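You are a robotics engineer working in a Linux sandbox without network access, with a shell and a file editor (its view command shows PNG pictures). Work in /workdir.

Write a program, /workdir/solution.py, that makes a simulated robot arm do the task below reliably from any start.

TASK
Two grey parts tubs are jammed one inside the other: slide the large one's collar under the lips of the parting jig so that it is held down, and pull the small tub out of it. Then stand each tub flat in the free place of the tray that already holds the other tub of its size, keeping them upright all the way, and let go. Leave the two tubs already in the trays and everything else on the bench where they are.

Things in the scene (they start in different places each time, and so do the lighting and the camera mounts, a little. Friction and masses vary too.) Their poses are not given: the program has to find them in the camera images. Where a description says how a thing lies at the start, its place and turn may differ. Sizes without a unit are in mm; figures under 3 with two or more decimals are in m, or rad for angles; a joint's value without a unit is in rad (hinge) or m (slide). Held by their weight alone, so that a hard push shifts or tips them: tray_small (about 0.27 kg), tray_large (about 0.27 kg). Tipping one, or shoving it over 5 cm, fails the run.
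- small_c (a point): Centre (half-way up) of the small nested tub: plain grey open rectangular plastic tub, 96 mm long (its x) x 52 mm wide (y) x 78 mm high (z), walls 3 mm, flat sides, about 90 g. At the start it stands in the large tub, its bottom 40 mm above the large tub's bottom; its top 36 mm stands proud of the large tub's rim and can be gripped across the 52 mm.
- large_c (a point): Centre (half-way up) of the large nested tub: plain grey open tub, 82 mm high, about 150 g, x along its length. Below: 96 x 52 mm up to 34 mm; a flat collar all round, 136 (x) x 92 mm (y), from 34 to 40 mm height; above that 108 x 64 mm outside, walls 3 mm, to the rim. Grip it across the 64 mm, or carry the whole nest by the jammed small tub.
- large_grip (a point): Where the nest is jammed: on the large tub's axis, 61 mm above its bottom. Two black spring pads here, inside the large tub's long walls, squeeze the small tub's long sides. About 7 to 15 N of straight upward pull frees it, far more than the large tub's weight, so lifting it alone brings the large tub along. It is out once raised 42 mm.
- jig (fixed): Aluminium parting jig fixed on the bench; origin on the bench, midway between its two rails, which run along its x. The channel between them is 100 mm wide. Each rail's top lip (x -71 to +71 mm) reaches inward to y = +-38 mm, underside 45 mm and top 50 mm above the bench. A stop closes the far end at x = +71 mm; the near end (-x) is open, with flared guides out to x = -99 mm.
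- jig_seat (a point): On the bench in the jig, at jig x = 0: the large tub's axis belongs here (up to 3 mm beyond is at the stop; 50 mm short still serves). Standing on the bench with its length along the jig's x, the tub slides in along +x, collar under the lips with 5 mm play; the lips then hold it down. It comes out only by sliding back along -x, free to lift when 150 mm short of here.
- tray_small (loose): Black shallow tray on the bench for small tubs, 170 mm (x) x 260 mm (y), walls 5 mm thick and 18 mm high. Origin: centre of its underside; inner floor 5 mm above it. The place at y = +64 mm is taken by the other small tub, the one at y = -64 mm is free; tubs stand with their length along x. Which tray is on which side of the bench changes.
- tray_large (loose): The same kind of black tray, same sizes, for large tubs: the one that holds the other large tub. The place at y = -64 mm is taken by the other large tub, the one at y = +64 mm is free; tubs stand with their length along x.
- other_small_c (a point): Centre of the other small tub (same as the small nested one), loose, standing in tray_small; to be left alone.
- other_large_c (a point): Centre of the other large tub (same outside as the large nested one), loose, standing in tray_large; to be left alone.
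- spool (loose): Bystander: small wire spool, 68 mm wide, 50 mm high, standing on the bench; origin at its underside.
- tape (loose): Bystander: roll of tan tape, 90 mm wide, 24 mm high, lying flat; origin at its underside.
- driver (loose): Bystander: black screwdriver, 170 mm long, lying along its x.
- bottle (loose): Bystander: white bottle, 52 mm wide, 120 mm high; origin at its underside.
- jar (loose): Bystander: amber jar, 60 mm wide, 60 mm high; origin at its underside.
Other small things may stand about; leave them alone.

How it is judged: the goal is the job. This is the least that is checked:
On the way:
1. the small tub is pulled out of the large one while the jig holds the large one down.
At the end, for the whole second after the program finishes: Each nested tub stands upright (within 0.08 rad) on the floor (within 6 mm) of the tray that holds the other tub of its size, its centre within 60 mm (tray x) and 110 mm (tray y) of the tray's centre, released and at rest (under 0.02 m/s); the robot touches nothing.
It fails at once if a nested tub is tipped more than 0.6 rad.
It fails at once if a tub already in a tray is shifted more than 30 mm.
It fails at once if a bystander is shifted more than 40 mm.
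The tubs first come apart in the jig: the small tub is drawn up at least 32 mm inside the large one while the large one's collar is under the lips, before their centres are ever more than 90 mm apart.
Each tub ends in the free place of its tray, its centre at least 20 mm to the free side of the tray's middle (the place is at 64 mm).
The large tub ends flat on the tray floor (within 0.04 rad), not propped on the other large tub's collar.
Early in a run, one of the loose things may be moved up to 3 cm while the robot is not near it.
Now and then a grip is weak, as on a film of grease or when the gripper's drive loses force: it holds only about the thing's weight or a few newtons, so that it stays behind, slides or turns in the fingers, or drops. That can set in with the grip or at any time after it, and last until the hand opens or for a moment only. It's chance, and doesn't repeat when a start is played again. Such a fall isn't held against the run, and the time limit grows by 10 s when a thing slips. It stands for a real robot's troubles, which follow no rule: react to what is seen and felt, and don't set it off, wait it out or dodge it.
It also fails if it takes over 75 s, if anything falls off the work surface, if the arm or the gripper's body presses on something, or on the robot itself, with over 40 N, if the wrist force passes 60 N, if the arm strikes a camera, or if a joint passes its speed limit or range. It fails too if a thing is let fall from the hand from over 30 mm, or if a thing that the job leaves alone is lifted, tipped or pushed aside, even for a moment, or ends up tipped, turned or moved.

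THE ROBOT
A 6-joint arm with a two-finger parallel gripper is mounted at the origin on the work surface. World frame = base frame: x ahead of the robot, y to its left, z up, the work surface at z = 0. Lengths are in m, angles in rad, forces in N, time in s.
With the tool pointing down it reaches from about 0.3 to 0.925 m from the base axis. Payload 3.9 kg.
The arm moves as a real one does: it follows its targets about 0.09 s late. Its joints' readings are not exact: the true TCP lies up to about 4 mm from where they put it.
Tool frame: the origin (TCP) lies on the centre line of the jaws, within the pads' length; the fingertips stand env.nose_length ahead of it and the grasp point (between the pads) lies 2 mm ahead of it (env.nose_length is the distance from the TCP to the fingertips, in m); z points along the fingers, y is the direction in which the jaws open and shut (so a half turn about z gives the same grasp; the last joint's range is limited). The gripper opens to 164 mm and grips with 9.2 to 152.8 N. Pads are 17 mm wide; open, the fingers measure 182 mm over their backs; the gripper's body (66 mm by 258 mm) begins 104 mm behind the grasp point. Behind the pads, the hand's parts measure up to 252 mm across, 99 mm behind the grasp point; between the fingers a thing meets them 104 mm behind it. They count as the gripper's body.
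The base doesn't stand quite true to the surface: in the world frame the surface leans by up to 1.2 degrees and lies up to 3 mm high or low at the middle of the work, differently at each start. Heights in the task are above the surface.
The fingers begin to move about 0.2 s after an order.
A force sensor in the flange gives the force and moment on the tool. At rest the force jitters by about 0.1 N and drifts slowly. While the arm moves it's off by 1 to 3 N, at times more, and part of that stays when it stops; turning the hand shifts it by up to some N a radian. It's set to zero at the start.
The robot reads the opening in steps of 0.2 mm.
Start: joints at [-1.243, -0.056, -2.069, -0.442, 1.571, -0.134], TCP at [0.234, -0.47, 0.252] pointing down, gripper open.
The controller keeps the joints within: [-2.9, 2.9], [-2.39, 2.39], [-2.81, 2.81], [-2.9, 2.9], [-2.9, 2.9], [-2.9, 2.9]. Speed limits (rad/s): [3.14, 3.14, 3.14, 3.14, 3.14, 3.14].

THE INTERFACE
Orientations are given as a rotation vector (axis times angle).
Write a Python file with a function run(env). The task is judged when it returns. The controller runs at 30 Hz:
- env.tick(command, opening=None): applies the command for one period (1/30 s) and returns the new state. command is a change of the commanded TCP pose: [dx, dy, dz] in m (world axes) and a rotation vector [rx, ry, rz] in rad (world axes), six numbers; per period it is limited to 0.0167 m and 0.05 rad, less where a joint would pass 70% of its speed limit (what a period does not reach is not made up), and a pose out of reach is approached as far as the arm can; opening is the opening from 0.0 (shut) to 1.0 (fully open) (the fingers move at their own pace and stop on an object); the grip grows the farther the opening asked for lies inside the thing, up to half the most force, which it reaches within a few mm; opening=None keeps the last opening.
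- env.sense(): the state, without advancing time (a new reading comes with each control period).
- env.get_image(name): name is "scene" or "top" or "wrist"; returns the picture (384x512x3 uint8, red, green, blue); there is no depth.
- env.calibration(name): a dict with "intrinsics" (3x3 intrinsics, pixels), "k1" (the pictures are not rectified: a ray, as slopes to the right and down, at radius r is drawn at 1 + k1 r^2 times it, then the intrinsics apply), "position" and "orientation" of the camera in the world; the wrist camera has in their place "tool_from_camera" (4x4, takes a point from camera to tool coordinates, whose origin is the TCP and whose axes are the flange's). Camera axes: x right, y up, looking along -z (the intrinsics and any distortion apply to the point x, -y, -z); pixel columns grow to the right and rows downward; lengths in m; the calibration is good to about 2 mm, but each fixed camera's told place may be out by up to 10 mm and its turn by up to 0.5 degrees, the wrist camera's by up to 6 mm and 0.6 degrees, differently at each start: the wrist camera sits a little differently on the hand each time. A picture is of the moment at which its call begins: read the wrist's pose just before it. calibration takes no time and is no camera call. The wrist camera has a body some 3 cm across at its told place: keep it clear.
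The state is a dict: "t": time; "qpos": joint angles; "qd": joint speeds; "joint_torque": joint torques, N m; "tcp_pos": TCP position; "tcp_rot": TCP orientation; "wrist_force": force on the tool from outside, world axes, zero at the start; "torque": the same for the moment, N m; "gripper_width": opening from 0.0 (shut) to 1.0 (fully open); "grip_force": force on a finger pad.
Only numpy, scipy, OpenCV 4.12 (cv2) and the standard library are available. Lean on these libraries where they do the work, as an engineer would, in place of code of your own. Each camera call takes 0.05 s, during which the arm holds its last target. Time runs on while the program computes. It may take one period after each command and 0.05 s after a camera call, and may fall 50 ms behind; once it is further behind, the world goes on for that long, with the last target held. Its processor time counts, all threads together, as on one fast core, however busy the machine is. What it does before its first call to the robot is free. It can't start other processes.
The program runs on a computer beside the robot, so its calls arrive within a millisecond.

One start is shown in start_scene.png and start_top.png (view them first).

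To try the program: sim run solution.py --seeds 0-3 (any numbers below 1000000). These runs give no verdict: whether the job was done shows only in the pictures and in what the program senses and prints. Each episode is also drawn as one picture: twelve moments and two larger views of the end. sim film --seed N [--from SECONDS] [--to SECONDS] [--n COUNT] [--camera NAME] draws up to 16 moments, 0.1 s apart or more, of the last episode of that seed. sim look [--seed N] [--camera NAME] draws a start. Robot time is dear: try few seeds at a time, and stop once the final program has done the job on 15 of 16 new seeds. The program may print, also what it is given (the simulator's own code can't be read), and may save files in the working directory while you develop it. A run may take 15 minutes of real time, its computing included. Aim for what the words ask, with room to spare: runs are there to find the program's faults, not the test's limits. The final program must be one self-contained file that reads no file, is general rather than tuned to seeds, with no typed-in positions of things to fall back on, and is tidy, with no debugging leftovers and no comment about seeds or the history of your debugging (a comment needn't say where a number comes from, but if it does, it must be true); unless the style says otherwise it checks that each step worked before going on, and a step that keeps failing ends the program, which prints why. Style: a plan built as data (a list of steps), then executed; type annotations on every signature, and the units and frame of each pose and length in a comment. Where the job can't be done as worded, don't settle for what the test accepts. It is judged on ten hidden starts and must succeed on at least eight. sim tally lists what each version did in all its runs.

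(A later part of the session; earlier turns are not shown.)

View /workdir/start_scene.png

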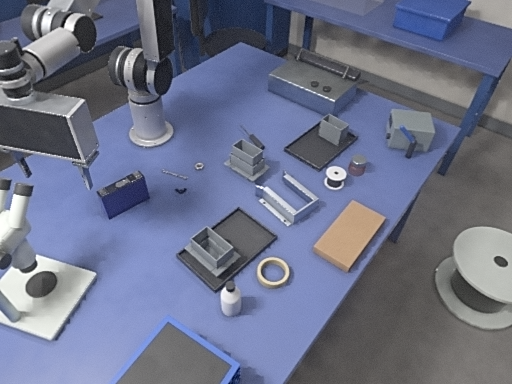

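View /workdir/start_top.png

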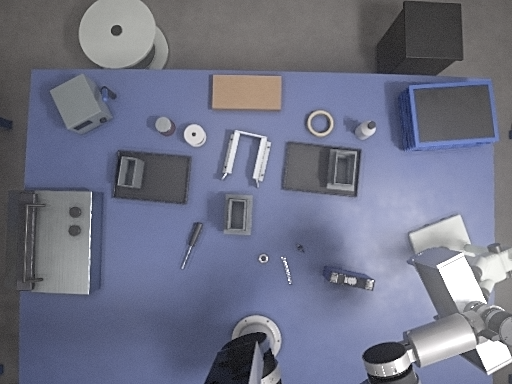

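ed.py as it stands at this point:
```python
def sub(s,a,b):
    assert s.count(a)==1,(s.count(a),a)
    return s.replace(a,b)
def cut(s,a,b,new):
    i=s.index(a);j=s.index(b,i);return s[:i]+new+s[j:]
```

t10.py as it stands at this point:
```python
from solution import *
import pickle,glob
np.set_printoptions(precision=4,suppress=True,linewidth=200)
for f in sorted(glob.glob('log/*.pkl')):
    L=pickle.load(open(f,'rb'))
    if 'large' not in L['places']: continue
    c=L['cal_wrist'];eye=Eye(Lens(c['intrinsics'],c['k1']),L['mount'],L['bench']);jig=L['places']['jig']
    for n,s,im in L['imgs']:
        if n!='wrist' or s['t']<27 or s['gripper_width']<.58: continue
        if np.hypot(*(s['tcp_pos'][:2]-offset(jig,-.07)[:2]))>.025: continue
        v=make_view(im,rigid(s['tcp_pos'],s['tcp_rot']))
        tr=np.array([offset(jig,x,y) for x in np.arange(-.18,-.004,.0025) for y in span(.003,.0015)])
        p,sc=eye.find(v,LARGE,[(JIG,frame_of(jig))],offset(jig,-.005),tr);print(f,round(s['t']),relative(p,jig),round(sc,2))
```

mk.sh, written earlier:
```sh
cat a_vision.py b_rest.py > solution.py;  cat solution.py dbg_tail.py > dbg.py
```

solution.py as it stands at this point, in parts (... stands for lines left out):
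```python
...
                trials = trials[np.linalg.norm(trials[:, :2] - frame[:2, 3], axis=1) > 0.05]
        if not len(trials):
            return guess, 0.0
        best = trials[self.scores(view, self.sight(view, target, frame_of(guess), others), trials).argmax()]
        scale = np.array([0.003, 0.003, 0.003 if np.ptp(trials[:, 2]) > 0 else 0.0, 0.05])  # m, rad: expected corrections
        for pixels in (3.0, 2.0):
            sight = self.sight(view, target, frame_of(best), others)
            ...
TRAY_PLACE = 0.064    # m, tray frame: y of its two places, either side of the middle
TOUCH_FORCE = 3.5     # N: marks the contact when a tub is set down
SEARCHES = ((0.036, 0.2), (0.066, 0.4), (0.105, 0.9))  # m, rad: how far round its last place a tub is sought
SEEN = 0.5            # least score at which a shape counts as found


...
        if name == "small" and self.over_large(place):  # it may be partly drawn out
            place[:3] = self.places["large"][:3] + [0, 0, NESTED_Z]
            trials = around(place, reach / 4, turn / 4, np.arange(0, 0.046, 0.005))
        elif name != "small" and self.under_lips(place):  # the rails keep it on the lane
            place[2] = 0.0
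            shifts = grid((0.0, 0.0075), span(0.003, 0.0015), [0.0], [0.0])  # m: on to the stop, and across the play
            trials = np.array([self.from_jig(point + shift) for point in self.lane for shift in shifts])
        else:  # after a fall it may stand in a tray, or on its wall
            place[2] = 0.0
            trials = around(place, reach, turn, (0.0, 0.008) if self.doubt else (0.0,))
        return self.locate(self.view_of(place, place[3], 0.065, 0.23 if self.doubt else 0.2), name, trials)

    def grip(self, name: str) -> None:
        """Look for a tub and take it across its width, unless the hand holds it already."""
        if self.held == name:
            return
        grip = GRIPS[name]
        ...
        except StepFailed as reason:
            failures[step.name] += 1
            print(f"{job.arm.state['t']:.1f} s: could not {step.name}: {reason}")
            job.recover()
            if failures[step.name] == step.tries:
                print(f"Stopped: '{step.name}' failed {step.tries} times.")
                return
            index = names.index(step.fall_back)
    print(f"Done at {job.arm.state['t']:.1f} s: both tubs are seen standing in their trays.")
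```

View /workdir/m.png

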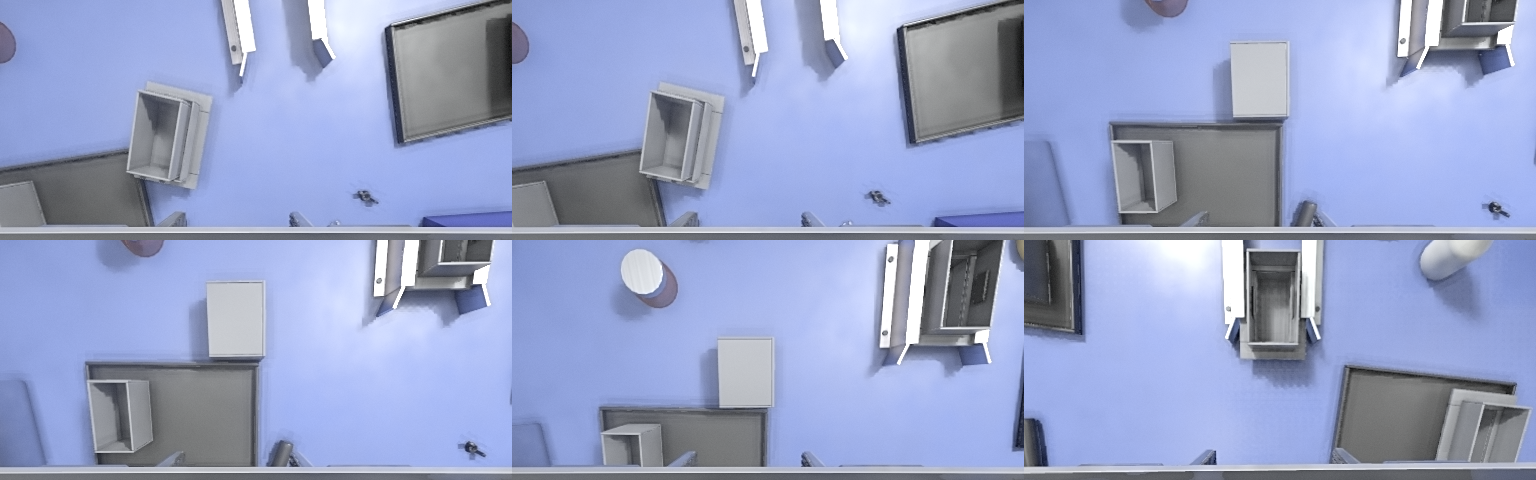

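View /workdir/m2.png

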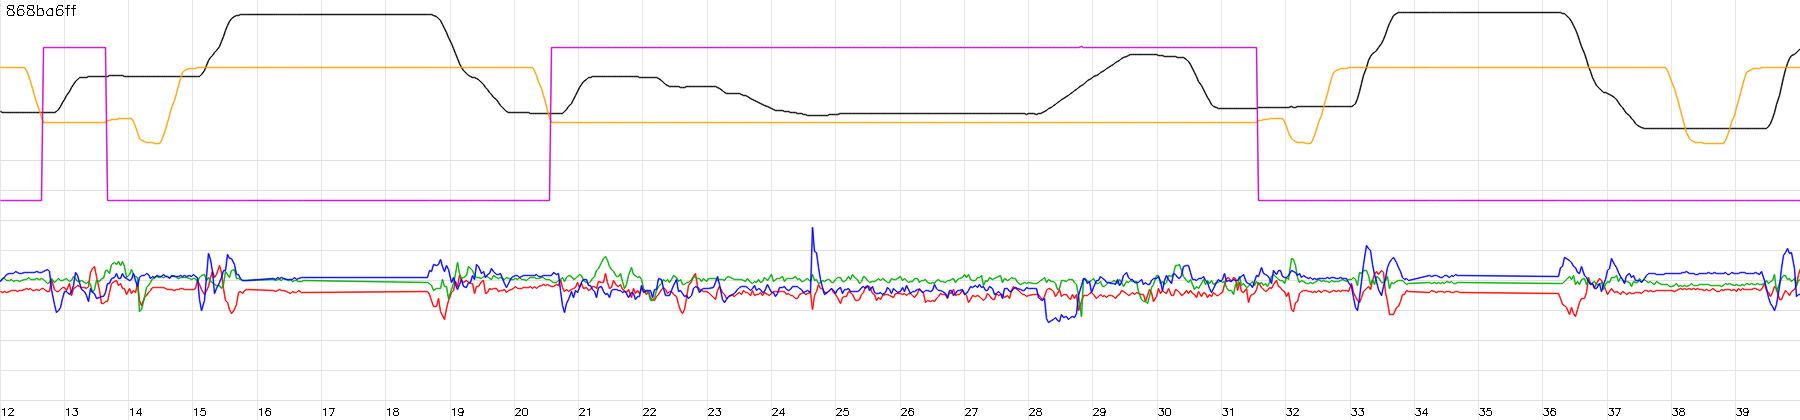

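```bash
cd /workdir; python3 - <<'E'
from ed import *
s=open('a_vision.py').read()
s=sub(s,'''        best = trials[self.scores(view, self.sight(view, target, frame_of(guess), others), trials).argmax()]
''','''        sight = self.sight(view, target, frame_of(guess), others)
        sparse = Sight(sight.points[::4], sight.normals[::4], sight.cues[::4])
        shortlist = trials[np.argsort(self.scores(view, sparse, trials))[-1000:]]
        best = shortlist[self.scores(view, sight, shortlist).argmax()]
''')
open('a_vision.py','w').write(s)
s=open('b_rest.py').read()
s=cut(s,"        elif name != \"small\" and self.under_lips","        return self.locate(self.view_of(place",'''        else:
            place[2] = 0.0
            trials = around(place, reach, turn, (0.0, 0.008) if self.doubt else (0.0,))  # it may have fallen in a tray
            if name != "small" and self.station(place) is not None:
                shifts = grid((0.0, 0.0075), span(0.003, 0.0015), [0.0], [0.0])  # m: on to the stop, and sideways
                lane = np.array([self.from_jig(point + shift) for point in self.lane for shift in shifts])
                trials = lane if self.under_lips(place) else np.vstack([lane, trials])
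''')
s=sub(s,"SEEN = 0.5  ","SEEN = 0.6  ")
s=sub(s,'''            job.recover()
''','''            try:
                job.recover()
            except StepFailed as second_reason:
                print(f"Stopped: the hand could not get clear: {second_reason}")
                return
''')
open('b_rest.py','w').write(s)
E
sh mk.sh; python3 t10.py | awk '{printf "%s ",$NF}'; awk 'length>120{print FILENAME": "FNR}' solution.py; python3 -m pyflakes solution.py; sed -n '150,$p' solution.py | head -420
```

```bash
cd /workdir; sed -n '560,$p' solution.py
```

```text
0.97 0.81 0.86 0.92 0.81 0.83 0.82 0.83 0.93 0.85 0.88 0.87 0.83 0.96 0.91 solution.py: 282
solution.py: 389
solution.py: 744
solution.py: 751

@dataclass(frozen=True)
class Lens:
    """A camera's intrinsics (pixels) and radial distortion."""
    intrinsics: Array
    k1: float

    def project(self, points: Array) -> Array:
        """Pixels (column, row) of points (m, camera frame)."""
        slopes = points[..., :2] / points[..., 2:] * np.array([-1, 1], points.dtype)
        slopes = slopes * (1 + self.k1 * (slopes[..., :1] ** 2 + slopes[..., 1:] ** 2))
        matrix = self.intrinsics.astype(points.dtype)
        return slopes * matrix.diagonal()[:2] + matrix[:2, 2]


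@dataclass(frozen=True)
class View:
    """One wrist picture."""
    tool: Array    # world_from_tool frame when it was taken
    slopes: Array  # 2 x rows x columns x 2: gradients (levels per pixel) of darkness and of blueness


@dataclass(frozen=True)
class Sight:
    """The edge samples of a shape that a view can see (m, own frame) and the cue that shows each one."""
    points: Array
    normals: Array
    cues: Array  # 0: it gets darker along the normal; 1: it gets bluer, as the bench lies behind


HAND_ROW = 226      # pixels: from this row down the wrist camera sees the gripper's body
EDGE_SLOPE = 4.0    # levels per pixel: a gradient that counts as a clear edge


def make_view(picture: Array, tool: Array) -> View:
    """Gradient images of a wrist picture taken at `tool` (world_from_tool frame), blank where the hand is."""
    colour = cv2.GaussianBlur(picture.astype(np.float32), (0, 0), 0.9)
    cues = (-(colour[..., 0] + colour[..., 1]) / 2, colour[..., 2] - colour[..., 0])
    slopes = np.stack([np.dstack([cv2.Sobel(cue, -1, 1, 0), cv2.Sobel(cue, -1, 0, 1)]) / 8 for cue in cues])
    slopes[0] *= np.maximum(1, 150 / (20 - cv2.GaussianBlur(cues[0], (0, 0), 5)))[..., None]  # lift the shadows
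    slopes[:, HAND_ROW:] = 0
    slopes[:, 0] = slopes[:, :, 0] = slopes[:, :, -1] = 0
    return View(tool, slopes)


def first_hit(eye: Array, targets: Array, solids: Sequence[Solid]) -> Array:
    """Share of the way from the eye to each target (m, bench frame) at which its ray meets a solid, or inf."""
    nearest = np.full(len(targets), np.inf)
    for solid, frame in solids:
        inverse = np.linalg.inv(frame)
        origin = apply(inverse, eye[None])
        rays = apply(inverse, targets) - origin + 1e-12
        shares = (solid.boxes[:, :, None] - origin) / rays
        enter, leave = shares.min(1).max(-1), shares.max(1).min(-1)
        nearest = np.minimum(nearest, np.where(enter < leave, enter, np.inf).min(0))
    return nearest


@dataclass
class Eye:
    """The wrist camera: finds shapes by matching their edges with a picture's gradients."""
    lens: Lens
    mount: Array                                              # tool_from_camera frame
    bench: Array = field(default_factory=partial(np.eye, 4))  # world_from_bench frame

    def camera_from_bench(self, view: View) -> Array:
        """Frame that takes bench points to the camera of this view."""
        return np.linalg.inv(view.tool @ self.mount) @ self.bench

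    def sight(self, view: View, target: Shape, frame: Array, others: Sequence[Solid]) -> Sight:
        """The unhidden edge samples of a shape at `frame` (bench_from_own)."""
        camera = self.camera_from_bench(view)
        beside = apply(frame, target.points + 0.0015 * target.normals + [0, 0, 0.0005])
        eye, everything = np.linalg.inv(camera)[:3, 3], [(target, frame), *others]
        dull = first_hit(eye, beside, [solid for solid in everything if not solid[0].shiny])
        shiny = first_hit(eye, beside, [solid for solid in everything if solid[0].shiny])
        hit = np.minimum(dull, shiny)
        pixels = self.lens.project(apply(camera, beside))
        seen = (hit > 1) & (pixels > 3).all(1) & (pixels < [view.slopes.shape[2] - 4, HAND_ROW - 3]).all(1)
        if target.shiny:
            return Sight(target.points[seen], target.normals[seen], np.zeros(seen.sum(), int))
        on_lip = (shiny < dull) & (eye[2] + shiny * (beside[:, 2] - eye[2]) > 0.046)  # the lit top of the jig
        normals = np.where(on_lip[:, None], -target.normals, target.normals)
        return Sight(target.points[seen], normals[seen], np.isinf(hit[seen]) * 1)

    def scores(self, view: View, sight: Sight, places: Array) -> Array:
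        """For each place (bench frame) of a shape, about the share of its edge samples that lie on a clear edge."""
        if len(places) > 2000:
            return np.concatenate([self.scores(view, sight, part) for part in np.array_split(places, 8)])
        rows, columns = view.slopes.shape[1:3]
        poses = (self.camera_from_bench(view) @ frame_of(places)).astype(np.float32)
        pixels = np.rint(self.lens.project(apply(poses, sight.points.astype(np.float32)))).astype(np.int32)
        index = (sight.cues * rows + pixels[..., 1].clip(0, rows - 1)) * columns + pixels[..., 0].clip(0, columns - 1)
        slopes = view.slopes.reshape(-1, 2).take(index, 0)
        normals = sight.normals.astype(np.float32) @ np.swapaxes(poses[:, :2, :3], 1, 2)
        across = slopes[..., 0] * normals[..., 0] - slopes[..., 1] * normals[..., 1]
        return np.tanh(across.clip(-1, None) / EDGE_SLOPE).sum(1) / max(len(sight.points), 6)

    def match(self, view: View, sight: Sight, frame: Array, reach: float) -> tuple[Array, Array, Array]:
        """Edges within `reach` pixels of the samples: their points (m, own frame), pixels and image normals."""
        pose = self.camera_from_bench(view) @ frame
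        pixels = self.lens.project(apply(pose, sight.points))
        along = self.lens.project(apply(pose, sight.points + 0.001 * np.cross([0, 0, 1], sight.normals))) - pixels
        normals = np.c_[-along[:, 1], along[:, 0]] / np.linalg.norm(along, axis=1, keepdims=True)
        steps = span(reach, 0.125)
        probes = (pixels[:, None] + steps[:, None] * normals[:, None]).astype(np.float32)
        slopes = np.stack([cv2.remap(cue, probes, None, cv2.INTER_CUBIC) for cue in view.slopes])
        across = (slopes[sight.cues, np.arange(len(pixels))] * normals[:, None]).sum(-1)
        best = across.argmax(1)
        clear = (across.max(1) > EDGE_SLOPE / 2) & (best > 0) & (best < len(steps) - 1)
        return sight.points[clear], (pixels + steps[best, None] * normals)[clear], normals[clear]

    def misfit(self, view: View, matches: tuple[Array, Array, Array], frame: Array) -> Array:
        """Distances (pixels) of a shape's edges at `frame` (bench_from_own) from the edges matched to them."""
        points, pixels, normals = matches
        return ((self.lens.project(apply(self.camera_from_bench(view) @ frame, points)) - pixels) * normals).sum(1)

    def find(self, view: View, target: Shape, others: Sequence[Solid], guess: Array,
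             trials: Array) -> tuple[Array, float]:
        """The best of the trial places (bench frame) for a shape, refined, and its score.

        What is hidden is first judged with the shape at `guess`. If all trials have one height, it is kept.
        """
        for solid, frame in others:
            if solid is target:  # never mistake a thing for its twin
                trials = trials[np.linalg.norm(trials[:, :2] - frame[:2, 3], axis=1) > 0.05]
        if not len(trials):
            return guess, 0.0
        sight = self.sight(view, target, frame_of(guess), others)
        sparse = Sight(sight.points[::4], sight.normals[::4], sight.cues[::4])
        shortlist = trials[np.argsort(self.scores(view, sparse, trials))[-1000:]]
        best = shortlist[self.scores(view, sight, shortlist).argmax()]
        scale = np.array([0.003, 0.003, 0.003 if np.ptp(trials[:, 2]) > 0 else 0.0, 0.05])  # m, rad: expected corrections
        for pixels in (3.0, 2.0):
            sight = self.sight(view, target, frame_of(best), others)
            if len(sight.points) < 12:
                return best, 0.0
            matches = self.match(view, sight, frame_of(best), pixels)
            best = best + scale * least_squares(
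                lambda weights: np.r_[self.misfit(view, matches, frame_of(best + weights * scale)), weights / 2],
                np.zeros(4), loss="soft_l1", f_scale=0.4, max_nfev=8).x
        return best, float(self.scores(view, sight, best[None])[0])

    def calibrate(self, shots: Sequence[tuple[View, str]], places: dict[str, Array]) -> float:
        """Adjust the mount, the bench plane and the places (bench frame) together to fit all the shots.

        Returns the median misfit in pixels.
        """
        names = sorted({name for _, name in shots})
        # Expected errors: mount shift (m) and turn (rad); bench height (m) and lean (rad); x, y, yaw of each thing.
        scale = np.r_[[0.003] * 3, [0.006] * 3, 0.003, 0.012, 0.012, [0.03, 0.03, 0.2] * len(names)]
        middle = np.r_[np.mean([places[name][:2] for name in names], axis=0), 0.0]
        told, first = self.mount, {name: places[name] for name in names}

        def adopt(weights: Array) -> None:
            change = weights * scale
            self.mount = told @ rigid(change[:3], change[3:6])
            self.bench = rigid(middle + [0, 0, change[6]], [*change[7:9], 0]) @ rigid(-middle, [0, 0, 0])
            for name, (x, y, yaw) in zip(names, change[9:].reshape(-1, 3)):
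                places[name] = first[name] + [x, y, 0, yaw]

        def misfits(weights: Array, matches: list[tuple[Array, Array, Array]]) -> Array:
            adopt(weights)
            return np.concatenate([self.misfit(view, found, frame_of(places[name]))
                                   for (view, name), found in zip(shots, matches)] + [weights])

        def matched(view: View, name: str, place: Array) -> tuple[Array, Array, Array]:
            sight = self.sight(view, SHAPES[name], frame_of(place), solids(places, name))
            return self.match(view, sight, frame_of(place), 2.5)

        def alone(view: View, name: str) -> Array:
            trials = around(places[name], 0.021, 0.04, span(0.008, 0.008))
            return self.find(view, SHAPES[name], solids(places, name), places[name], trials)[0]

        weights = np.zeros(len(scale))
        matches = [matched(view, name, alone(view, name)) for view, name in shots]
        for loss in ("linear", "soft_l1"):
            weights = least_squares(misfits, weights, args=(matches,), loss=loss, f_scale=0.5, max_nfev=6).x
            adopt(weights)
            matches = [matched(view, name, places[name]) for view, name in shots]
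        return float(np.median(np.abs(misfits(weights, matches))))


# ---------------------------------------------------------------------------------------------- overview

CELL = 0.005                                                  # m: pitch of the overview map
MAP_X, MAP_Y = np.arange(0.1, 0.9, CELL), np.arange(-0.65, 0.65, CELL)  # m, world frame: its rows and columns
MAP = grid(MAP_X, MAP_Y, [0.03])                              # m, world frame: its cells, at the things' mid height
# Outlines seen from above, as [x from, x to, y from, y to] (m, own frames).
TRAY_OUTLINE = [(-0.085, 0.085, -0.13, 0.13)]
NEST_OUTLINE = [(-0.068, 0.068, -0.046, 0.046)]
JIG_OUTLINE = [(-0.075, 0.075, 0.038, 0.072), (-0.075, 0.075, -0.072, -0.038), (0.071, 0.081, -0.06, 0.06)]


def cover_map(picture: Array, calibration: dict[str, Any]) -> Array:
    """The top picture as a map of how covered the bench is: 0 on its own blue, 1 on grey, more on warm colours."""
    camera = np.linalg.inv(rigid(calibration["position"], calibration["orientation"]))
    pixels = Lens(calibration["intrinsics"], calibration["k1"]).project(apply(camera, MAP))
    pixels = pixels.reshape(len(MAP_X), len(MAP_Y), 2).astype(np.float32)
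    colour = cv2.remap(picture.astype(np.float32), pixels, None, cv2.INTER_LINEAR)
    blueness = (colour[..., 2] - colour[..., 0]) / np.sqrt(colour.mean(-1) + 5)
    return 1 - blueness / np.median(blueness)


def outside(points: Array, place: Array, outline: Sequence[Sequence[float]]) -> Array:
    """How far (m) points lie outside an outline at a place, both in one frame; negative inside."""
    x, y, _ = apply(np.linalg.inv(frame_of(place)), points).T
    return np.min([np.max([x0 - x, x - x1, y0 - y, y - y1], axis=0) for x0, x1, y0, y1 in outline], axis=0)


def spot(grey: Array, outline: Sequence[Sequence[float]], yaws: Array, allowed: Array) -> tuple[Array, float]:
    """Rough place (world frame), among the allowed cells, of an outline with bare bench round it; its contrast."""
    axis = span(1.2 * np.abs(outline).max() + 0.03, CELL)
    contrasts = []
    for yaw in yaws:
        gap = outside(grid(axis, axis, [0.0]), np.array([0, 0, 0, yaw]), outline).reshape(len(axis), -1)
        inside, ring = (cv2.filter2D(grey, -1, (zone / zone.sum()).astype(np.float32), borderType=cv2.BORDER_CONSTANT)
                        for zone in (gap < 0, (gap >= 0) & (gap < 0.02)))
        contrasts.append(((inside - ring) / (1.1 - ring)).ravel() * allowed)  # glare greys the bench as well
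    turn, cell = np.unravel_index(np.argmax(contrasts), (len(yaws), len(MAP)))
    return np.r_[MAP[cell, :2], 0.0, yaws[turn]], float(contrasts[turn][cell])


def overview(cover: Array) -> tuple[list[Array], Array]:
    """Rough places (world frame) of the two trays, the jig and the nest, and points (m) on any other things."""
    allowed = (np.hypot(MAP[:, 0], MAP[:, 1]) < 0.82) & (MAP[:, 0] > 0.28) & (np.abs(MAP[:, 1]) < 0.52)
    grey = np.clip(np.minimum(cover, 3.5 - 2 * cover), 0, 1)
    unknown = np.abs(cover.ravel()) > 0.55
    facing_robot, any_way = span(0.56, 0.07), span(np.pi / 2, 0.1)
    places = []
    for name, outline, yaws in (("tray", TRAY_OUTLINE, facing_robot), ("tray", TRAY_OUTLINE, facing_robot),
                                ("jig", JIG_OUTLINE, facing_robot), ("nest", NEST_OUTLINE, any_way)):
        place, contrast = spot(grey, outline, yaws, allowed)
        if contrast < 0.25:
            raise StepFailed(f"the top picture shows no {name}")
        gap = outside(MAP, place, outline)
        allowed &= gap > 0.04
        unknown &= gap > 0.015
        places.append(place)
    unknown = cv2.morphologyEx(unknown.reshape(cover.shape).astype(np.uint8), cv2.MORPH_CLOSE, np.ones((3, 3), np.uint8))
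    bulky = cv2.morphologyEx(unknown, cv2.MORPH_OPEN, np.ones((7, 7), np.uint8))
    thin = cv2.morphologyEx(unknown, cv2.MORPH_OPEN, np.ones((2, 2), np.uint8))
    heights = np.where(bulky, 0.12, 0.025).ravel()  # m: a bulky thing may be the bottle, a thin one lies low
    return places, np.c_[MAP[:, :2], heights][(bulky | thin).ravel() > 0]


# ---------------------------------------------------------------------------------------------- lane

MOUTH_X = -0.180  # m, jig frame: the tub's axis with its collar just clear of the guides
SEAT_X = -0.005   # m, jig frame: the tub's axis when seated, just short of the stop
COLLAR_Z = 0.034  # m: anything lower passes under the collar


def line(start: Sequence[float], end: Sequence[float], pitch: float) -> Array:
    """Points at most `pitch` (m) apart along a line, its ends included (m, any one frame)."""
    return np.linspace(start, end, 2 + int(np.linalg.norm(np.subtract(end, start)) / pitch))


def both_sides(points: Array) -> Array:
    """Points (m, jig frame) and their mirror images on the other rail."""
    return np.vstack([points, points * [1, -1, 1]])


# m, jig frame: the inner faces of the guides and rails, and the near corners of the lips.
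RAILS = both_sides(np.vstack([line((-0.099, 0.062, 0), (-0.071, 0.05, 0), 0.002),
                              line((-0.071, 0.05, 0), (0.01, 0.05, 0), 0.004)]))
LIPS = both_sides(line((-0.071, 0.038, 0), (-0.071, 0.05, 0), 0.004))


def gaps(places: Array, points: Array, length: float, width: float) -> Array:
    """For a centred rectangle (m) at each place, its distance (m) from the nearest point; all in one frame."""
    own = apply(np.linalg.inv(frame_of(places)).astype(np.float32), points.astype(np.float32))
    return np.maximum(np.abs(own[..., 0]) - length / 2, np.abs(own[..., 1]) - width / 2).min(-1, initial=1.0)


def plan_lane(points: Array) -> Array:
    """Places (jig frame) of the large tub, from where it can be lowered or lifted to the seat, about 2.5 mm apart.

    `points` (m, jig frame) are the tops of the things about. The lane is straight where there is room;
    otherwise it starts nearer the lips, or askew, so that the tub touches nothing.
    """
    points = points[(np.abs(points[:, 0] + 0.16) < 0.11) & (np.abs(points[:, 1]) < 0.11)]
    axes = np.arange(MOUTH_X, -0.08, 0.0025), span(0.012, 0.002), span(0.5, 0.025)
    x, y, yaw = grid(*axes).T  # the tub is swung about the middle of its collar's front edge, which lies at y
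    places = np.c_[x + 0.068 * (1 - np.cos(yaw)), y - 0.068 * np.sin(yaw), 0 * x, yaw]
    tall = points[points[:, 2] > COLLAR_Z]
    to_jig = np.minimum(gaps(places, RAILS, 0.136, 0.092), gaps(places, LIPS, 0.108, 0.064))
    to_things = np.minimum(gaps(places, points, 0.096, 0.052), gaps(places, tall, 0.136, 0.092))
    to_lips = gaps(places, LIPS, 0.136, 0.092)

    def crowding(gap: Array, least: float, ample: float) -> Array:
        return np.where(gap < least, np.inf, (np.maximum(1 - gap / ample, 0)) ** 2).reshape([len(a) for a in axes])

    cost = crowding(to_jig, 0.0015, 0.004) + crowding(to_things, 0.001, 0.008)
    cost += (20 * np.abs(y) + np.abs(yaw)).reshape(cost.shape) * 0.2
    cost[-1][(grid(*axes[1:]) != 0).any(1).reshape(cost[-1].shape)] = np.inf  # it ends on the jig's axis
    for station in range(len(cost) - 2, -1, -1):
        cost[station] += minimum_filter(cost[station + 1], (3, 5), mode="nearest")
    total = cost + 5 * crowding(to_lips, 0.003, 0.012)
    if np.isinf(total.min()):
        raise StepFailed("something lies in front of the jig, and the tub cannot pass without shoving it")
    first, row, column = np.unravel_index(total.argmin(), total.shape)
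    lane = []
    for station in range(first, len(cost)):
        if lane:
            rows, columns = slice(max(row - 1, 0), row + 2), slice(max(column - 2, 0), column + 3)
            window = cost[station, rows, columns]
            row, column = np.add(np.unravel_index(window.argmin(), window.shape), (rows.start, columns.start))
        lane.append(places.reshape(*cost.shape, 4)[station, row, column])
    return np.vstack([lane, line(lane[-1], (SEAT_X, 0, 0, 0), 0.0025)[1:]])


# ---------------------------------------------------------------------------------------------- arm

PERIOD = 1 / 30       # s
FULL_OPENING = 0.164  # m
POINTING_DOWN = rigid([0, 0, 0], [np.pi, 0, 0])  # frame that turns an upright place into the tool's
FREE_SPEED = 0.42     # m/s with an empty hand
TURN_SPEED = 1.4      # rad/s
FIRM_GRIP = 20.0      # N: least force on a pad for a grip to be trusted
BUMP_FORCE = 14.0     # N: a change of the wrist force that ends an ordinary move


class Arm:
    """Straight, guarded moves of the TCP between places (bench frame)."""

    def __init__(self, env: Any, eye: Eye) -> None:
        self.env, self.eye = env, eye
        self.state = env.sense()
        self.target = self.tool()  # world_from_tool frame last commanded
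        self.opening = FULL_OPENING  # m, commanded
        self.gripped = 0.0  # m: width of what is in the hand; 0 if nothing

    def tool(self) -> Array:
        """The measured world_from_tool frame."""
        return rigid(self.state["tcp_pos"], self.state["tcp_rot"])

    def place_of(self, tool: Array) -> Array:
        """The place (bench frame) of a world_from_tool frame."""
        frame = np.linalg.inv(self.eye.bench) @ tool
        return np.r_[frame[:3, 3], np.arctan2(frame[1, 0], frame[0, 0])]

    def place(self) -> Array:
        """The TCP's commanded place (bench frame)."""
        return self.place_of(self.target)

    def force(self) -> Array:
        """The wrist force (N, world axes)."""
        return np.array(self.state["wrist_force"])

    def width(self) -> float:
        """The measured opening (m)."""
        return self.state["gripper_width"] * FULL_OPENING

    def tick(self, target: Array) -> None:
        """Command a world_from_tool frame for one period; fails if the hand has lost what it held."""
        turn = Rotation.from_matrix(target[:3, :3] @ self.target[:3, :3].T).as_rotvec()
        self.state = self.env.tick(np.r_[target[:3, 3] - self.target[:3, 3], turn], self.opening / FULL_OPENING)
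        self.target = target
        if self.width() < self.gripped - 0.004:
            self.gripped = 0.0
            raise StepFailed("the tub slipped out of the fingers")

    def wait(self, seconds: float) -> None:
        """Hold the target."""
        for _ in range(round(seconds / PERIOD)):
            self.tick(self.target)

    def push(self, goal: Array, speed: float, stop: Callable[[Array], bool]) -> bool:
        """Move to a place (bench frame) at up to `speed` (m/s). True if `stop` said so of the wrist force (N)."""
        start = self.place()
        lean = Rotation.from_matrix(self.target[:3, :3] @ (self.eye.bench @ frame_of(start) @ POINTING_DOWN)[:3, :3].T)
        swing = np.arctan2(goal[1], goal[0]) - np.arctan2(start[1], start[0])
        turn = goal[3] - start[3]
        cruise = max(np.linalg.norm((goal - start)[:3]) / speed, abs(turn) / TURN_SPEED,
                     (abs(swing) * 1.3 + abs(turn) * (swing * turn < 0)) / 1.9, PERIOD)
        ramp = min(cruise, max(0.1, 0.7 * speed))
        count = int(np.ceil((cruise + ramp) / PERIOD))
        times = (np.arange(count) + 0.5) * PERIOD
        rates = np.minimum(np.minimum(times, times[::-1]) / ramp, 1)
        for share in np.cumsum(rates) / rates.sum():
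            target = self.eye.bench @ frame_of(start + share * (goal - start)) @ POINTING_DOWN
            target[:3, :3] = (lean ** (1 - share)).as_matrix() @ target[:3, :3]
            self.tick(target)
            if stop(self.force()):
                self.back_off()
                return True
        return False

    def back_off(self) -> None:
        """Bring the target, which runs ahead of the arm, back to where the TCP is now."""
        here = self.tool()[:3, 3]
        while (distance := np.linalg.norm(here - self.target[:3, 3])) > 1e-6:
            self.tick(rigid((here - self.target[:3, 3]) * min(1, 0.015 / distance), [0, 0, 0]) @ self.target)

    def move(self, goal: Array, speed: float = FREE_SPEED, limit: float = BUMP_FORCE) -> None:
        """Move to a place (bench frame) at up to `speed` (m/s); fails if the force changes by `limit` (N)."""
        rest = self.force()
        if self.push(goal, speed, lambda force: np.linalg.norm(force - rest) > limit):
            raise StepFailed("the hand met something on its way")

    def move_to_height(self, height: float, speed: float = FREE_SPEED, limit: float = BUMP_FORCE) -> None:
        """Move the TCP straight up or down to a height (m) above the bench."""
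        x, y, _, yaw = self.place()
        self.move(np.array([x, y, height, yaw]), speed, limit)

    def settle(self) -> None:
        """Let the arm come to rest, and make up any motion that the controller has cut short."""
        self.wait(0.23)
        goal = self.place()
        error = self.place_of(self.tool()) - goal
        if np.linalg.norm(error[:3]) > 0.004 or abs(error[3]) > 0.015:
            self.wait(0.2)
            self.target = self.tool()
            self.move(goal, 0.1)
            self.wait(0.23)

    def set_jaws(self, opening: float) -> None:
        """Order an opening (m) and wait until the fingers stop."""
        self.opening, self.gripped = opening, 0.0
```

```text
        error = self.place_of(self.tool()) - goal
        if np.linalg.norm(error[:3]) > 0.004 or abs(error[3]) > 0.015:
            self.wait(0.2)
            self.target = self.tool()
            self.move(goal, 0.1)
            self.wait(0.23)

    def set_jaws(self, opening: float) -> None:
        """Order an opening (m) and wait until the fingers stop."""
        self.opening, self.gripped = opening, 0.0
        self.wait(0.3)
        for _ in range(45):
            before = self.width()
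            self.wait(2 * PERIOD)
            if abs(self.width() - before) < 0.0003:
                return

    def check_grip(self) -> None:
        """Fail if the fingers do not press firmly on what they hold."""
        if self.state["grip_force"] < FIRM_GRIP:
            raise StepFailed(f"the grip is weak ({self.state['grip_force']:.0f} N)")

    def snap(self) -> View:
        """A wrist picture, with the arm at rest."""
        self.settle()
        self.state = self.env.sense()
        return make_view(self.env.get_image("wrist"), self.tool())


# ---------------------------------------------------------------------------------------------- the job

@dataclass(frozen=True)
class Grip:
    """How a thing is held (m, own frame)."""
    width: float  # across the jaws
    tips: float   # height of the fingertips


GRIPS = {"nest": Grip(0.052, 0.092), "small": Grip(0.052, 0.052), "large": Grip(0.064, 0.060)}
SIDE_LIMIT = 0.34     # m, bench frame: |y| that the hand passes only where it must, as tall equipment stands beyond
JAW_ROOM = 0.036      # m: how much wider than a tub the jaws are opened
SQUEEZE = 0.014       # m: how far inside a tub the jaws are ordered
TRAVEL_HEIGHT = 0.18  # m above the bench: the empty hand's TCP, with the fingers clear of everything
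CARRY_SPEED = 0.25    # m/s with a tub
LONGEST_SLIP = 0.026  # m: how far a tub can slide down in the fingers and still be held
CLEARANCE = 0.028     # m between a carried tub and the tallest thing on its way
LEAST_LIFT = 0.035    # m: a tub that stays behind is out of the fingers before they move sideways
MARGIN = 0.010        # m between a carried tub and the side of a thing whose place is sure
WIDE_MARGIN = 0.040   # m: the same for a thing that may have been moved since it was seen
HOVER = 0.002         # m above the bench while sliding, of the 5 mm of play under the lips
NESTED_Z = 0.040      # m: the jammed small tub's underside above the large one's
PULL = 0.075          # m: 5 mm of play, 42 mm to come out, and the clearance
TRAY_FLOOR = 0.005    # m above the bench
TRAY_PLACE = 0.064    # m, tray frame: y of its two places, either side of the middle
TOUCH_FORCE = 3.5     # N: marks the contact when a tub is set down
SEARCHES = ((0.036, 0.2), (0.066, 0.4), (0.105, 0.9))  # m, rad: how far round its last place a tub is sought
SEEN = 0.6            # least score at which a shape counts as found


class Job:
    """What is known of the scene, and the steps that change it."""

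    def __init__(self, env: Any) -> None:
        wrist = env.calibration("wrist")
        self.env = env
        self.eye = Eye(Lens(wrist["intrinsics"], wrist["k1"]), np.array(wrist["tool_from_camera"]))
        self.told_mount = self.eye.mount
        self.arm = Arm(env, self.eye)
        self.home = self.arm.place()        # bench frame: where the hand starts, out of the top camera's way
        self.places: dict[str, Array] = {}  # bench frame: where each thing was last known to be
        self.clutter = np.zeros((0, 3))     # m, bench frame: points on top of the bystanders
        self.lane = np.zeros((0, 4))        # jig frame: the places of a tub on its way into the jig
        self.held: str | None = None
        self.in_hand = np.zeros(3)          # m: the held thing's origin from the TCP, along its place's axes
        self.doubt = 0                      # failed steps since the last good grip: the search for a tub widens
        self.confirmed: set[str] = set()    # loose things seen again since the survey

    # -- seeing

    def view_of(self, place: Array, yaw: float, back: float, height: float) -> View:
        """A picture of a place (bench frame), the TCP at `height` (m), `back` (m) behind it and at `yaw` (rad)."""
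        if self.arm.place()[2] < TRAVEL_HEIGHT - 0.005:
            self.arm.move_to_height(TRAVEL_HEIGHT)
        goal = offset(np.r_[place[:2], height, yaw], -back)
        goal[1] = np.clip(goal[1], -SIDE_LIMIT, SIDE_LIMIT)
        goal[:2] *= max(1.0, 0.31 / np.hypot(*goal[:2]))  # stay outside the least reach
        self.arm.move(goal)
        return self.arm.snap()

    def locate(self, view: View, name: str, trials: Array) -> Array:
        """Find a thing among trial places; update and return its place (all bench frame)."""
        place, score = self.eye.find(view, SHAPES[name], solids(self.places, name), self.places[name], trials)
        if score < SEEN:
            raise StepFailed(f"the {name} is not to be seen upright where it should be (score {score:.2f})")
        self.places[name] = place
        return place

    def tub_in_tray(self, view: View, tray: Array, size: str) -> tuple[Array, float]:
        """Place (bench frame) and score of the best match for a tub of this size in either place of a tray."""
        guesses = [offset(tray, 0, y, TRAY_FLOOR) for y in (-TRAY_PLACE, TRAY_PLACE)]
        return max((self.eye.find(view, SHAPES[size], [(TRAY, frame_of(tray))], guess, around(guess, 0.021, 0.12))
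                    for guess in guesses), key=lambda found: found[1])

    def locate_tray(self, view: View, size: str) -> None:
        """Find a tray again, since it may have been moved, and take its tub along."""
        other = relative(self.places[f"other {size}"], self.places[f"{size} tray"])
        tray = self.locate(view, f"{size} tray", around(self.places[f"{size} tray"], 0.039, 0.16))
        self.places[f"other {size}"] = offset(tray, *other[:3]) + [0, 0, 0, other[3]]
        self.confirmed.add(f"other {size}")

    def free_place(self, size: str) -> Array:
        """The free place (bench frame) on the floor of the tray for this size."""
        tray = self.places[f"{size} tray"]
        taken = relative(self.places[f"other {size}"], tray)[1]
        return offset(tray, 0, -np.sign(taken) * TRAY_PLACE, TRAY_FLOOR)

    def from_jig(self, place: Array) -> Array:
        """A place in the jig frame as a place in the bench frame."""
        return offset(self.places["jig"], *place[:3]) + [0, 0, 0, place[3]]

    def under_lips(self, place: Array) -> bool:
        """Whether the large tub, standing at a place (bench frame), would have its collar under the lips."""
        x, y, _, _ = relative(place, self.places["jig"])
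        return -0.139 < x < 0.02 and abs(y) < 0.035

    def station(self, place: Array) -> int | None:
        """Index of the point of the lane at which a place (bench frame) lies, or None if it is off the lane."""
        here = relative(place, self.places["jig"])
        index = int(np.abs(self.lane[:, 0] - here[0]).argmin())
        x, y, _, yaw = np.abs(self.lane[index] - here)
        return index if self.under_lips(place) or (x < 0.012 and y < 0.012 and yaw < 0.2) else None

    def over_large(self, place: Array) -> bool:
        """Whether a place (bench frame) is in or above the large tub."""
        return np.hypot(*(place - self.places["large"])[:2]) < 0.04

    def check_in_hand(self) -> None:
        """See that the held tub's front rim and collar are still where they were gripped."""
        view, place, target = self.arm.snap(), self.held_place(), SHAPES[self.held]
        sight = self.eye.sight(view, target, frame_of(place), solids(self.places, self.held))
        trials = np.array([offset(place, x) for x in span(0.005, 0.001)])
        for x in (target.points[0, 0], target.points[:, 0].max()):
            front = np.isclose(sight.points[:, 0], x) & (sight.normals[:, 0] != 0)
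            either_cue = [Sight(sight.points[front], sight.normals[front], np.full(front.sum(), cue)) for cue in (0, 1)]
            if max(self.eye.scores(view, edge_only, trials).max() for edge_only in either_cue) < 0.5:
                raise StepFailed(f"the {self.held} has shifted in the fingers")

    # -- handling

    def hand_for(self, place: Array) -> Array:
        """The TCP's place that puts the held thing at a place (both bench frame)."""
        return offset(place, *-self.in_hand)

    def held_place(self) -> Array:
        """The held thing's place (bench frame)."""
        return offset(self.arm.place(), *self.in_hand)

    def obstacles(self, *ignored: str) -> Array:
        """Rows of x, y, top (m, bench frame) and margin (m): points on the things about, save the ignored ones."""
        rows = [np.c_[self.clutter, np.full(len(self.clutter), WIDE_MARGIN)]]
        for name in self.places.keys() - set(ignored):
            margin = WIDE_MARGIN if name.startswith("other") and name not in self.confirmed else MARGIN
            for (x0, y0, _), (x1, y1, z) in SHAPES[name].boxes:
                corners = [(x0, y0, z), (x1, y0, z), (x1, y1, z), (x0, y1, z)]
                rim = np.vstack([line(corners[i - 1], corners[i], 0.008) for i in range(4)])
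                rows.append(np.c_[apply(frame_of(self.places[name]), rim), np.full(len(rim), margin)])
        return np.vstack(rows)

    def route(self, start: Array, goal: Array) -> list[tuple[Array, float]]:
        """Level legs for the held thing, each an end (bench frame) and a height (m), that risk the least fall.

        The way may leave the start and enter the goal by a short side step, to pass round tall things.
        """
        obstacles, size = self.obstacles(self.held), SHAPES[self.held].boxes[:, 1, :2].max(0)

        def height(begin: Array, end: Array) -> float:
            near = obstacles[np.linalg.norm(obstacles[:, :2] - (begin + end)[:2] / 2, axis=1)
                             < np.linalg.norm((end - begin)[:2]) / 2 + 0.14]
            own = apply(np.linalg.inv(frame_of(np.linspace(begin, end, 20))), near[:, :3])
            swept = (np.abs(own[..., :2]) < size + near[:, 3:]).all(-1).any(0)
            return max(near[swept, 2].max(initial=0.0) + CLEARANCE, LEAST_LIFT)

        def side_steps(place: Array, steps: Sequence[tuple[float, float]]) -> list[list[Array]]:
            spots = [offset(place, x, y) for x, y in steps]
            return [[]] + [[spot] for spot in spots if 0.35 < spot[0] < 0.72 and abs(spot[1]) < max(SIDE_LIMIT, spot[0] - 0.05)]

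        options = []
        for leave in side_steps(start, ((-0.17, 0), (0, 0.12), (0, -0.12), (-0.04, 0))):
            for enter in side_steps(goal, ((-0.16, 0), (0.16, 0), (-0.04, 0))):
                corners = [start, *leave, *enter, goal]
                legs = [(end, height(begin, end)) for begin, end in zip(corners, corners[1:])]
                seconds = [np.linalg.norm((end - begin)[:2]) / CARRY_SPEED + 0.6 for begin, end in zip(corners, corners[1:])]
                options.append((sum(time * level ** 2 for time, (_, level) in zip(seconds, legs)), legs))
        return min(options, key=lambda option: option[0])[1]

    def carry(self, goal: Array) -> None:
        """Bring the held thing over a place (bench frame), no higher than it needs to go."""
        for end, height in self.route(self.held_place(), goal):
            if abs(height - self.held_place()[2]) > 0.006:
                self.arm.move_to_height(height - self.in_hand[2], 0.15)
                self.arm.wait(0.15)
            self.arm.check_grip()
            self.arm.move(self.hand_for(np.r_[end[:2], height, end[3]]), CARRY_SPEED)

    def set_down(self, floor: float) -> float:
        """Lower the held thing, until it is felt to stand, onto a floor at a height (m) above the bench.

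        Returns how much higher (m) than expected the hand stopped, which tells of a slip in the fingers.
        """
        expected = floor - self.in_hand[2]
        if self.arm.place()[2] > expected + LONGEST_SLIP:
            self.arm.move_to_height(expected + LONGEST_SLIP, 0.15, 8.0)
        self.arm.wait(0.2)
        rest = self.arm.force()[2]
        for above, speed in ((0.005, 0.04), (-0.006, 0.014)):
            goal = self.arm.place()
            goal[2] = min(goal[2], expected + above)
            self.arm.push(goal, speed, lambda force: force[2] - rest > TOUCH_FORCE)
        return float(self.arm.place()[2] - expected)

    def let_go(self) -> None:
        """Open the jaws and rise clear."""
        if self.held:
            self.places[self.held] = self.held_place()
            self.arm.set_jaws(GRIPS[self.held].width + JAW_ROOM)
            self.held = None
        self.arm.move_to_height(max(TRAVEL_HEIGHT, self.arm.place()[2]))

    def recover(self) -> None:
        """After a failed step: stand whatever is still held on what is below it, and let go."""
        self.doubt += 1
        try:
            self.arm.wait(0.15)
            if self.arm.gripped:
                place, rest = self.held_place(), self.arm.force()
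                floor = NESTED_Z if self.held == "small" and self.over_large(place) else 0.0
                place[2] = min(place[2], floor + TRAY_FLOOR)
                self.arm.push(self.hand_for(place), 0.04, lambda force: np.linalg.norm(force - rest) > 5.0)
        except StepFailed as reason:
            print(f"while setting down: {reason}")
        self.let_go()

    # -- steps

    def survey(self) -> None:
        """Find everything roughly from above, then closely from the wrist, which also calibrates that camera."""
        self.eye.mount, self.eye.bench = self.told_mount, np.eye(4)
        porch = offset(self.home, -0.08, 0.15)  # the hand turns only once it is this far in from the side
        if np.linalg.norm(self.arm.place() - self.home) > 0.02:
            self.arm.move(porch)
            self.arm.move(self.home)
            self.arm.settle()
        rough, self.clutter = overview(cover_map(self.env.get_image("top"), self.env.calibration("top")))
        (right, left), jig, nest = sorted(rough[:2], key=lambda place: place[1]), rough[2], rough[3]
        self.arm.opening = GRIPS["large"].width + JAW_ROOM
        self.arm.move(porch)
        right_view = self.view_of(right, right[3], 0.11, 0.24)
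        jig_views = [self.view_of(jig, jig[3] + turn, 0.075, TRAVEL_HEIGHT) for turn in (-1.25, 1.25)]
        left_view = self.view_of(left, left[3], 0.11, 0.22)
        nest[3] = jig[3] + wrap_half(nest[3] - jig[3])
        nest_view = self.view_of(nest, nest[3], 0.065, 0.2)

        self.places = {"jig": jig, "nest": nest}
        self.locate(jig_views[0], "jig", around(jig, 0.036, 0.12))
        self.locate(nest_view, "nest", around(nest, 0.06, 0.3))
        trays = [(view, self.eye.find(view, TRAY, [], place, around(place, 0.06, 0.16))[0])
                 for view, place in ((right_view, right), (left_view, left))]
        trays.sort(key=lambda tray: self.tub_in_tray(*tray, "large")[1] - self.tub_in_tray(*tray, "small")[1])
        self.places.update({"small tray": trays[0][1], "large tray": trays[1][1]})
        shots = [(view, "jig") for view in jig_views]
        shots += [(nest_view, "nest"), (trays[0][0], "small tray"), (trays[1][0], "large tray")]
        if self.eye.calibrate(shots, self.places) > 0.6:
            raise StepFailed("the wrist pictures do not agree with each other")
        for size, (view, _) in zip(("small", "large"), trays):
            tray = self.locate(view, f"{size} tray", around(self.places[f"{size} tray"], 0.003, 0.0))
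            self.places[f"other {size}"], score = self.tub_in_tray(view, tray, size)
            if score < SEEN:
                raise StepFailed(f"neither tray is seen to hold the other {size} tub")
        seen_from_above = np.array([jig, nest, right, left])
        seen_close = np.array([self.places["jig"], self.places["nest"],
                               *sorted((self.places["small tray"], self.places["large tray"]), key=lambda p: p[1])])
        self.clutter[:, :2] += np.median(seen_close - seen_from_above, axis=0)[:2]  # the top camera's error

    def find_lane(self) -> None:
        """Plan the way between the bench and the jig's seat, for the things now about."""
        points = self.obstacles("jig", "nest", "large")[:, :3]
        self.lane = plan_lane(apply(np.linalg.inv(frame_of(self.places["jig"])), points))

    def find_tub(self, name: str) -> Array:
        """Look at a tub from above and return its place (bench frame), searching widely after a mishap."""
        place = self.places[name]
        place[3] = self.places["jig"][3] + wrap_half(place[3] - self.places["jig"][3])
        reach, turn = SEARCHES[min(self.doubt, len(SEARCHES) - 1)]
        if name == "small" and self.over_large(place):  # it may be partly drawn out
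            place[:3] = self.places["large"][:3] + [0, 0, NESTED_Z]
            trials = around(place, reach / 4, turn / 4, np.arange(0, 0.046, 0.005))
        else:
            place[2] = 0.0
            trials = around(place, reach, turn, (0.0, 0.008) if self.doubt else (0.0,))  # it may have fallen in a tray
            if name != "small" and self.station(place) is not None:
                shifts = grid((0.0, 0.0075), span(0.003, 0.0015), [0.0], [0.0])  # m: on to the stop, and sideways
                lane = np.array([self.from_jig(point + shift) for point in self.lane for shift in shifts])
                trials = lane if self.under_lips(place) else np.vstack([lane, trials])
        return self.locate(self.view_of(place, place[3], 0.065, 0.23 if self.doubt else 0.2), name, trials)

    def grip(self, name: str) -> None:
        """Look for a tub and take it across its width, unless the hand holds it already."""
        if self.held == name:
            return
        grip = GRIPS[name]
        self.arm.opening = grip.width + JAW_ROOM
        place = self.find_tub(name)
        index = self.station(place)
        if index is not None and (name != "small" or self.over_large(place)):
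            # Grip on the lane, so that the closing jaws cannot force the tub against a rail.
            x, _, z, _ = relative(place, self.places["jig"])
            place = self.from_jig(np.array([x, self.lane[index, 1], z, self.lane[index, 3]]))
        self.in_hand = np.array([0, 0, -(grip.tips + self.env.nose_length)])
        hand = self.hand_for(place)
        self.arm.move(offset(hand, z=0.045))
        self.arm.move(hand, 0.1, 8.0)
        self.arm.settle()
        self.held = name
        self.arm.set_jaws(grip.width - SQUEEZE)
        if abs(self.arm.width() - grip.width) > 0.004:
            raise StepFailed(f"the jaws shut to {self.arm.width() * 1000:.0f} mm on the {name} tub")
        self.arm.gripped = grip.width
        self.arm.check_grip()
        self.doubt = 0

    def bring_to_jig(self) -> None:
        """Stand the nest at the start of the lane, unless it is on the lane already."""
        if self.station(self.held_place()) is not None:
            return
        self.carry(self.from_jig(self.lane[0]))
        self.check_in_hand()
        if abs(self.set_down(0.0)) > 0.004:
            raise StepFailed("the nest did not touch down at the bench's height")

    def slide(self, way: Array, speed: float) -> None:
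        """Slide the held tub at `speed` (m/s) through places of the lane (jig frame), keeping its height."""
        height = self.arm.place()[2]
        askew = np.convolve(np.abs(way[:, [1, 3]]).sum(1), [1, 1, 1])[1:-1] > 0
        for index, place in enumerate(way):
            if (askew[index] and index % 2) or index == len(way) - 1:
                self.arm.check_grip()
                goal = self.hand_for(self.from_jig(place))
                self.arm.move(np.r_[goal[:2], height, goal[3]], speed, 10.0)

    def hover(self) -> None:
        """Take the held tub's weight off the bench."""
        self.arm.move_to_height(self.arm.place()[2] + HOVER, 0.03, 25.0)
        self.arm.wait(0.1)

    def slide_in(self) -> None:
        """Slide the collar under the lips, slowly where it enters; from here on the nest counts as two tubs."""
        way = self.lane[self.station(self.held_place()):]
        if way[0, 0] < SEAT_X - 0.01:
            self.hover()
            for stretch, speed in zip(np.split(way, np.searchsorted(way[:, 0], (-0.146, -0.12))), (0.07, 0.035, 0.09)):
                if len(stretch):
                    self.slide(stretch, speed)
            self.check_in_hand()
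        del self.places["nest"]
        self.places["large"] = self.held_place() * [1, 1, 0, 1]
        self.held, self.in_hand = "small", self.in_hand + [0, 0, NESTED_Z]
        self.places["small"] = self.held_place()

    def pull_apart(self) -> None:
        """Draw the small tub straight up out of the large one, unless it is out already."""
        start = self.held_place()
        if not self.over_large(start):
            return
        self.arm.check_grip()
        rest = self.arm.force()[2]
        self.arm.move_to_height(NESTED_Z + PULL - self.in_hand[2], 0.055, 35.0)
        self.arm.wait(0.15)
        if self.arm.force()[2] < rest - 4.0:
            raise StepFailed("the small tub still drags")

    def slide_out(self) -> None:
        """Slide the large tub back from under the lips, unless it is out already."""
        if index := self.station(self.held_place()):
            self.hover()
            self.slide(self.lane[index::-1], 0.1)
            self.check_in_hand()

    def look_at_tray(self, size: str) -> None:
        """Bring a tray's place up to date with the hand empty."""
        tray = self.places[f"{size} tray"]
        self.locate_tray(self.view_of(tray, tray[3], 0.11, 0.22), size)

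    def stand_in_tray(self, size: str) -> None:
        """Carry the held tub over its free place, correct for what is seen there, set it down and let go."""
        self.carry(self.free_place(size))
        self.places[size] = self.held_place()
        self.locate_tray(self.arm.snap(), size)
        goal = self.free_place(size)
        self.arm.move(self.hand_for(np.r_[goal[:2], self.held_place()[2], goal[3]]), 0.1)
        self.set_down(TRAY_FLOOR)
        self.let_go()

    def check_in_tray(self, size: str) -> None:
        """See that the tub stands on the tray's floor in the free place, well clear of the walls and its fellow."""
        goal = self.free_place(size)
        self.places[size] = goal
        view = self.view_of(goal, goal[3], 0.065, TRAVEL_HEIGHT)
        place = self.locate(view, size, around(goal, 0.03, 0.25, span(0.004, 0.004)))
        x, y, z, yaw = relative(place, goal)
        if abs(x) > 0.02 or abs(y) > 0.015 or abs(z) > 0.006 or abs(yaw) > 0.15:
            raise StepFailed(f"the {size} tub stands {x * 1000:.0f}, {y * 1000:.0f}, {z * 1000:.0f} mm off its place")


# ---------------------------------------------------------------------------------------------- the plan

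@dataclass(frozen=True)
class Step:
    """One step of the plan, and the step to go back to if it fails."""
    name: str
    action: Callable[[Job], None]
    fall_back: str
    tries: int = 4  # failures of this step at which the program stops


PLAN = [
    Step("survey the bench", Job.survey, "survey the bench"),
    Step("find a way into the jig", Job.find_lane, "survey the bench", tries=2),
    Step("grip the nest", partial(Job.grip, name="nest"), "grip the nest"),
    Step("bring the nest to the jig", Job.bring_to_jig, "grip the nest"),
    Step("slide the nest in", Job.slide_in, "grip the nest"),
    Step("grip the small tub", partial(Job.grip, name="small"), "grip the small tub"),
    Step("pull the small tub out", Job.pull_apart, "grip the small tub"),
    Step("stand the small tub in its tray", partial(Job.stand_in_tray, size="small"), "grip the small tub"),
    Step("check the small tub", partial(Job.check_in_tray, size="small"), "grip the small tub"),
    Step("look at the large tray", partial(Job.look_at_tray, size="large"), "look at the large tray"),
    Step("find a way out of the jig", Job.find_lane, "look at the large tray", tries=2),
    Step("grip the large tub", partial(Job.grip, name="large"), "grip the large tub"),
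    Step("slide the large tub out", Job.slide_out, "grip the large tub"),
    Step("stand the large tub in its tray", partial(Job.stand_in_tray, size="large"), "grip the large tub"),
    Step("check the large tub", partial(Job.check_in_tray, size="large"), "grip the large tub"),
]


def run(env: Any) -> None:
    """Work through the plan; after a failure let go and fall back; stop if a step keeps failing."""
    job = Job(env)
    names = [step.name for step in PLAN]
    failures = dict.fromkeys(names, 0)
    index = 0
    while index < len(PLAN):
        step = PLAN[index]
        try:
            step.action(job)
            index += 1
        except StepFailed as reason:
            failures[step.name] += 1
            print(f"{job.arm.state['t']:.1f} s: could not {step.name}: {reason}")
            try:
                job.recover()
            except StepFailed as second_reason:
                print(f"Stopped: the hand could not get clear: {second_reason}")
                return
            if failures[step.name] == step.tries:
                print(f"Stopped: '{step.name}' failed {step.tries} times.")
                return
            index = names.index(step.fall_back)
    print(f"Done at {job.arm.state['t']:.1f} s: both tubs are seen standing in their trays.")
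```

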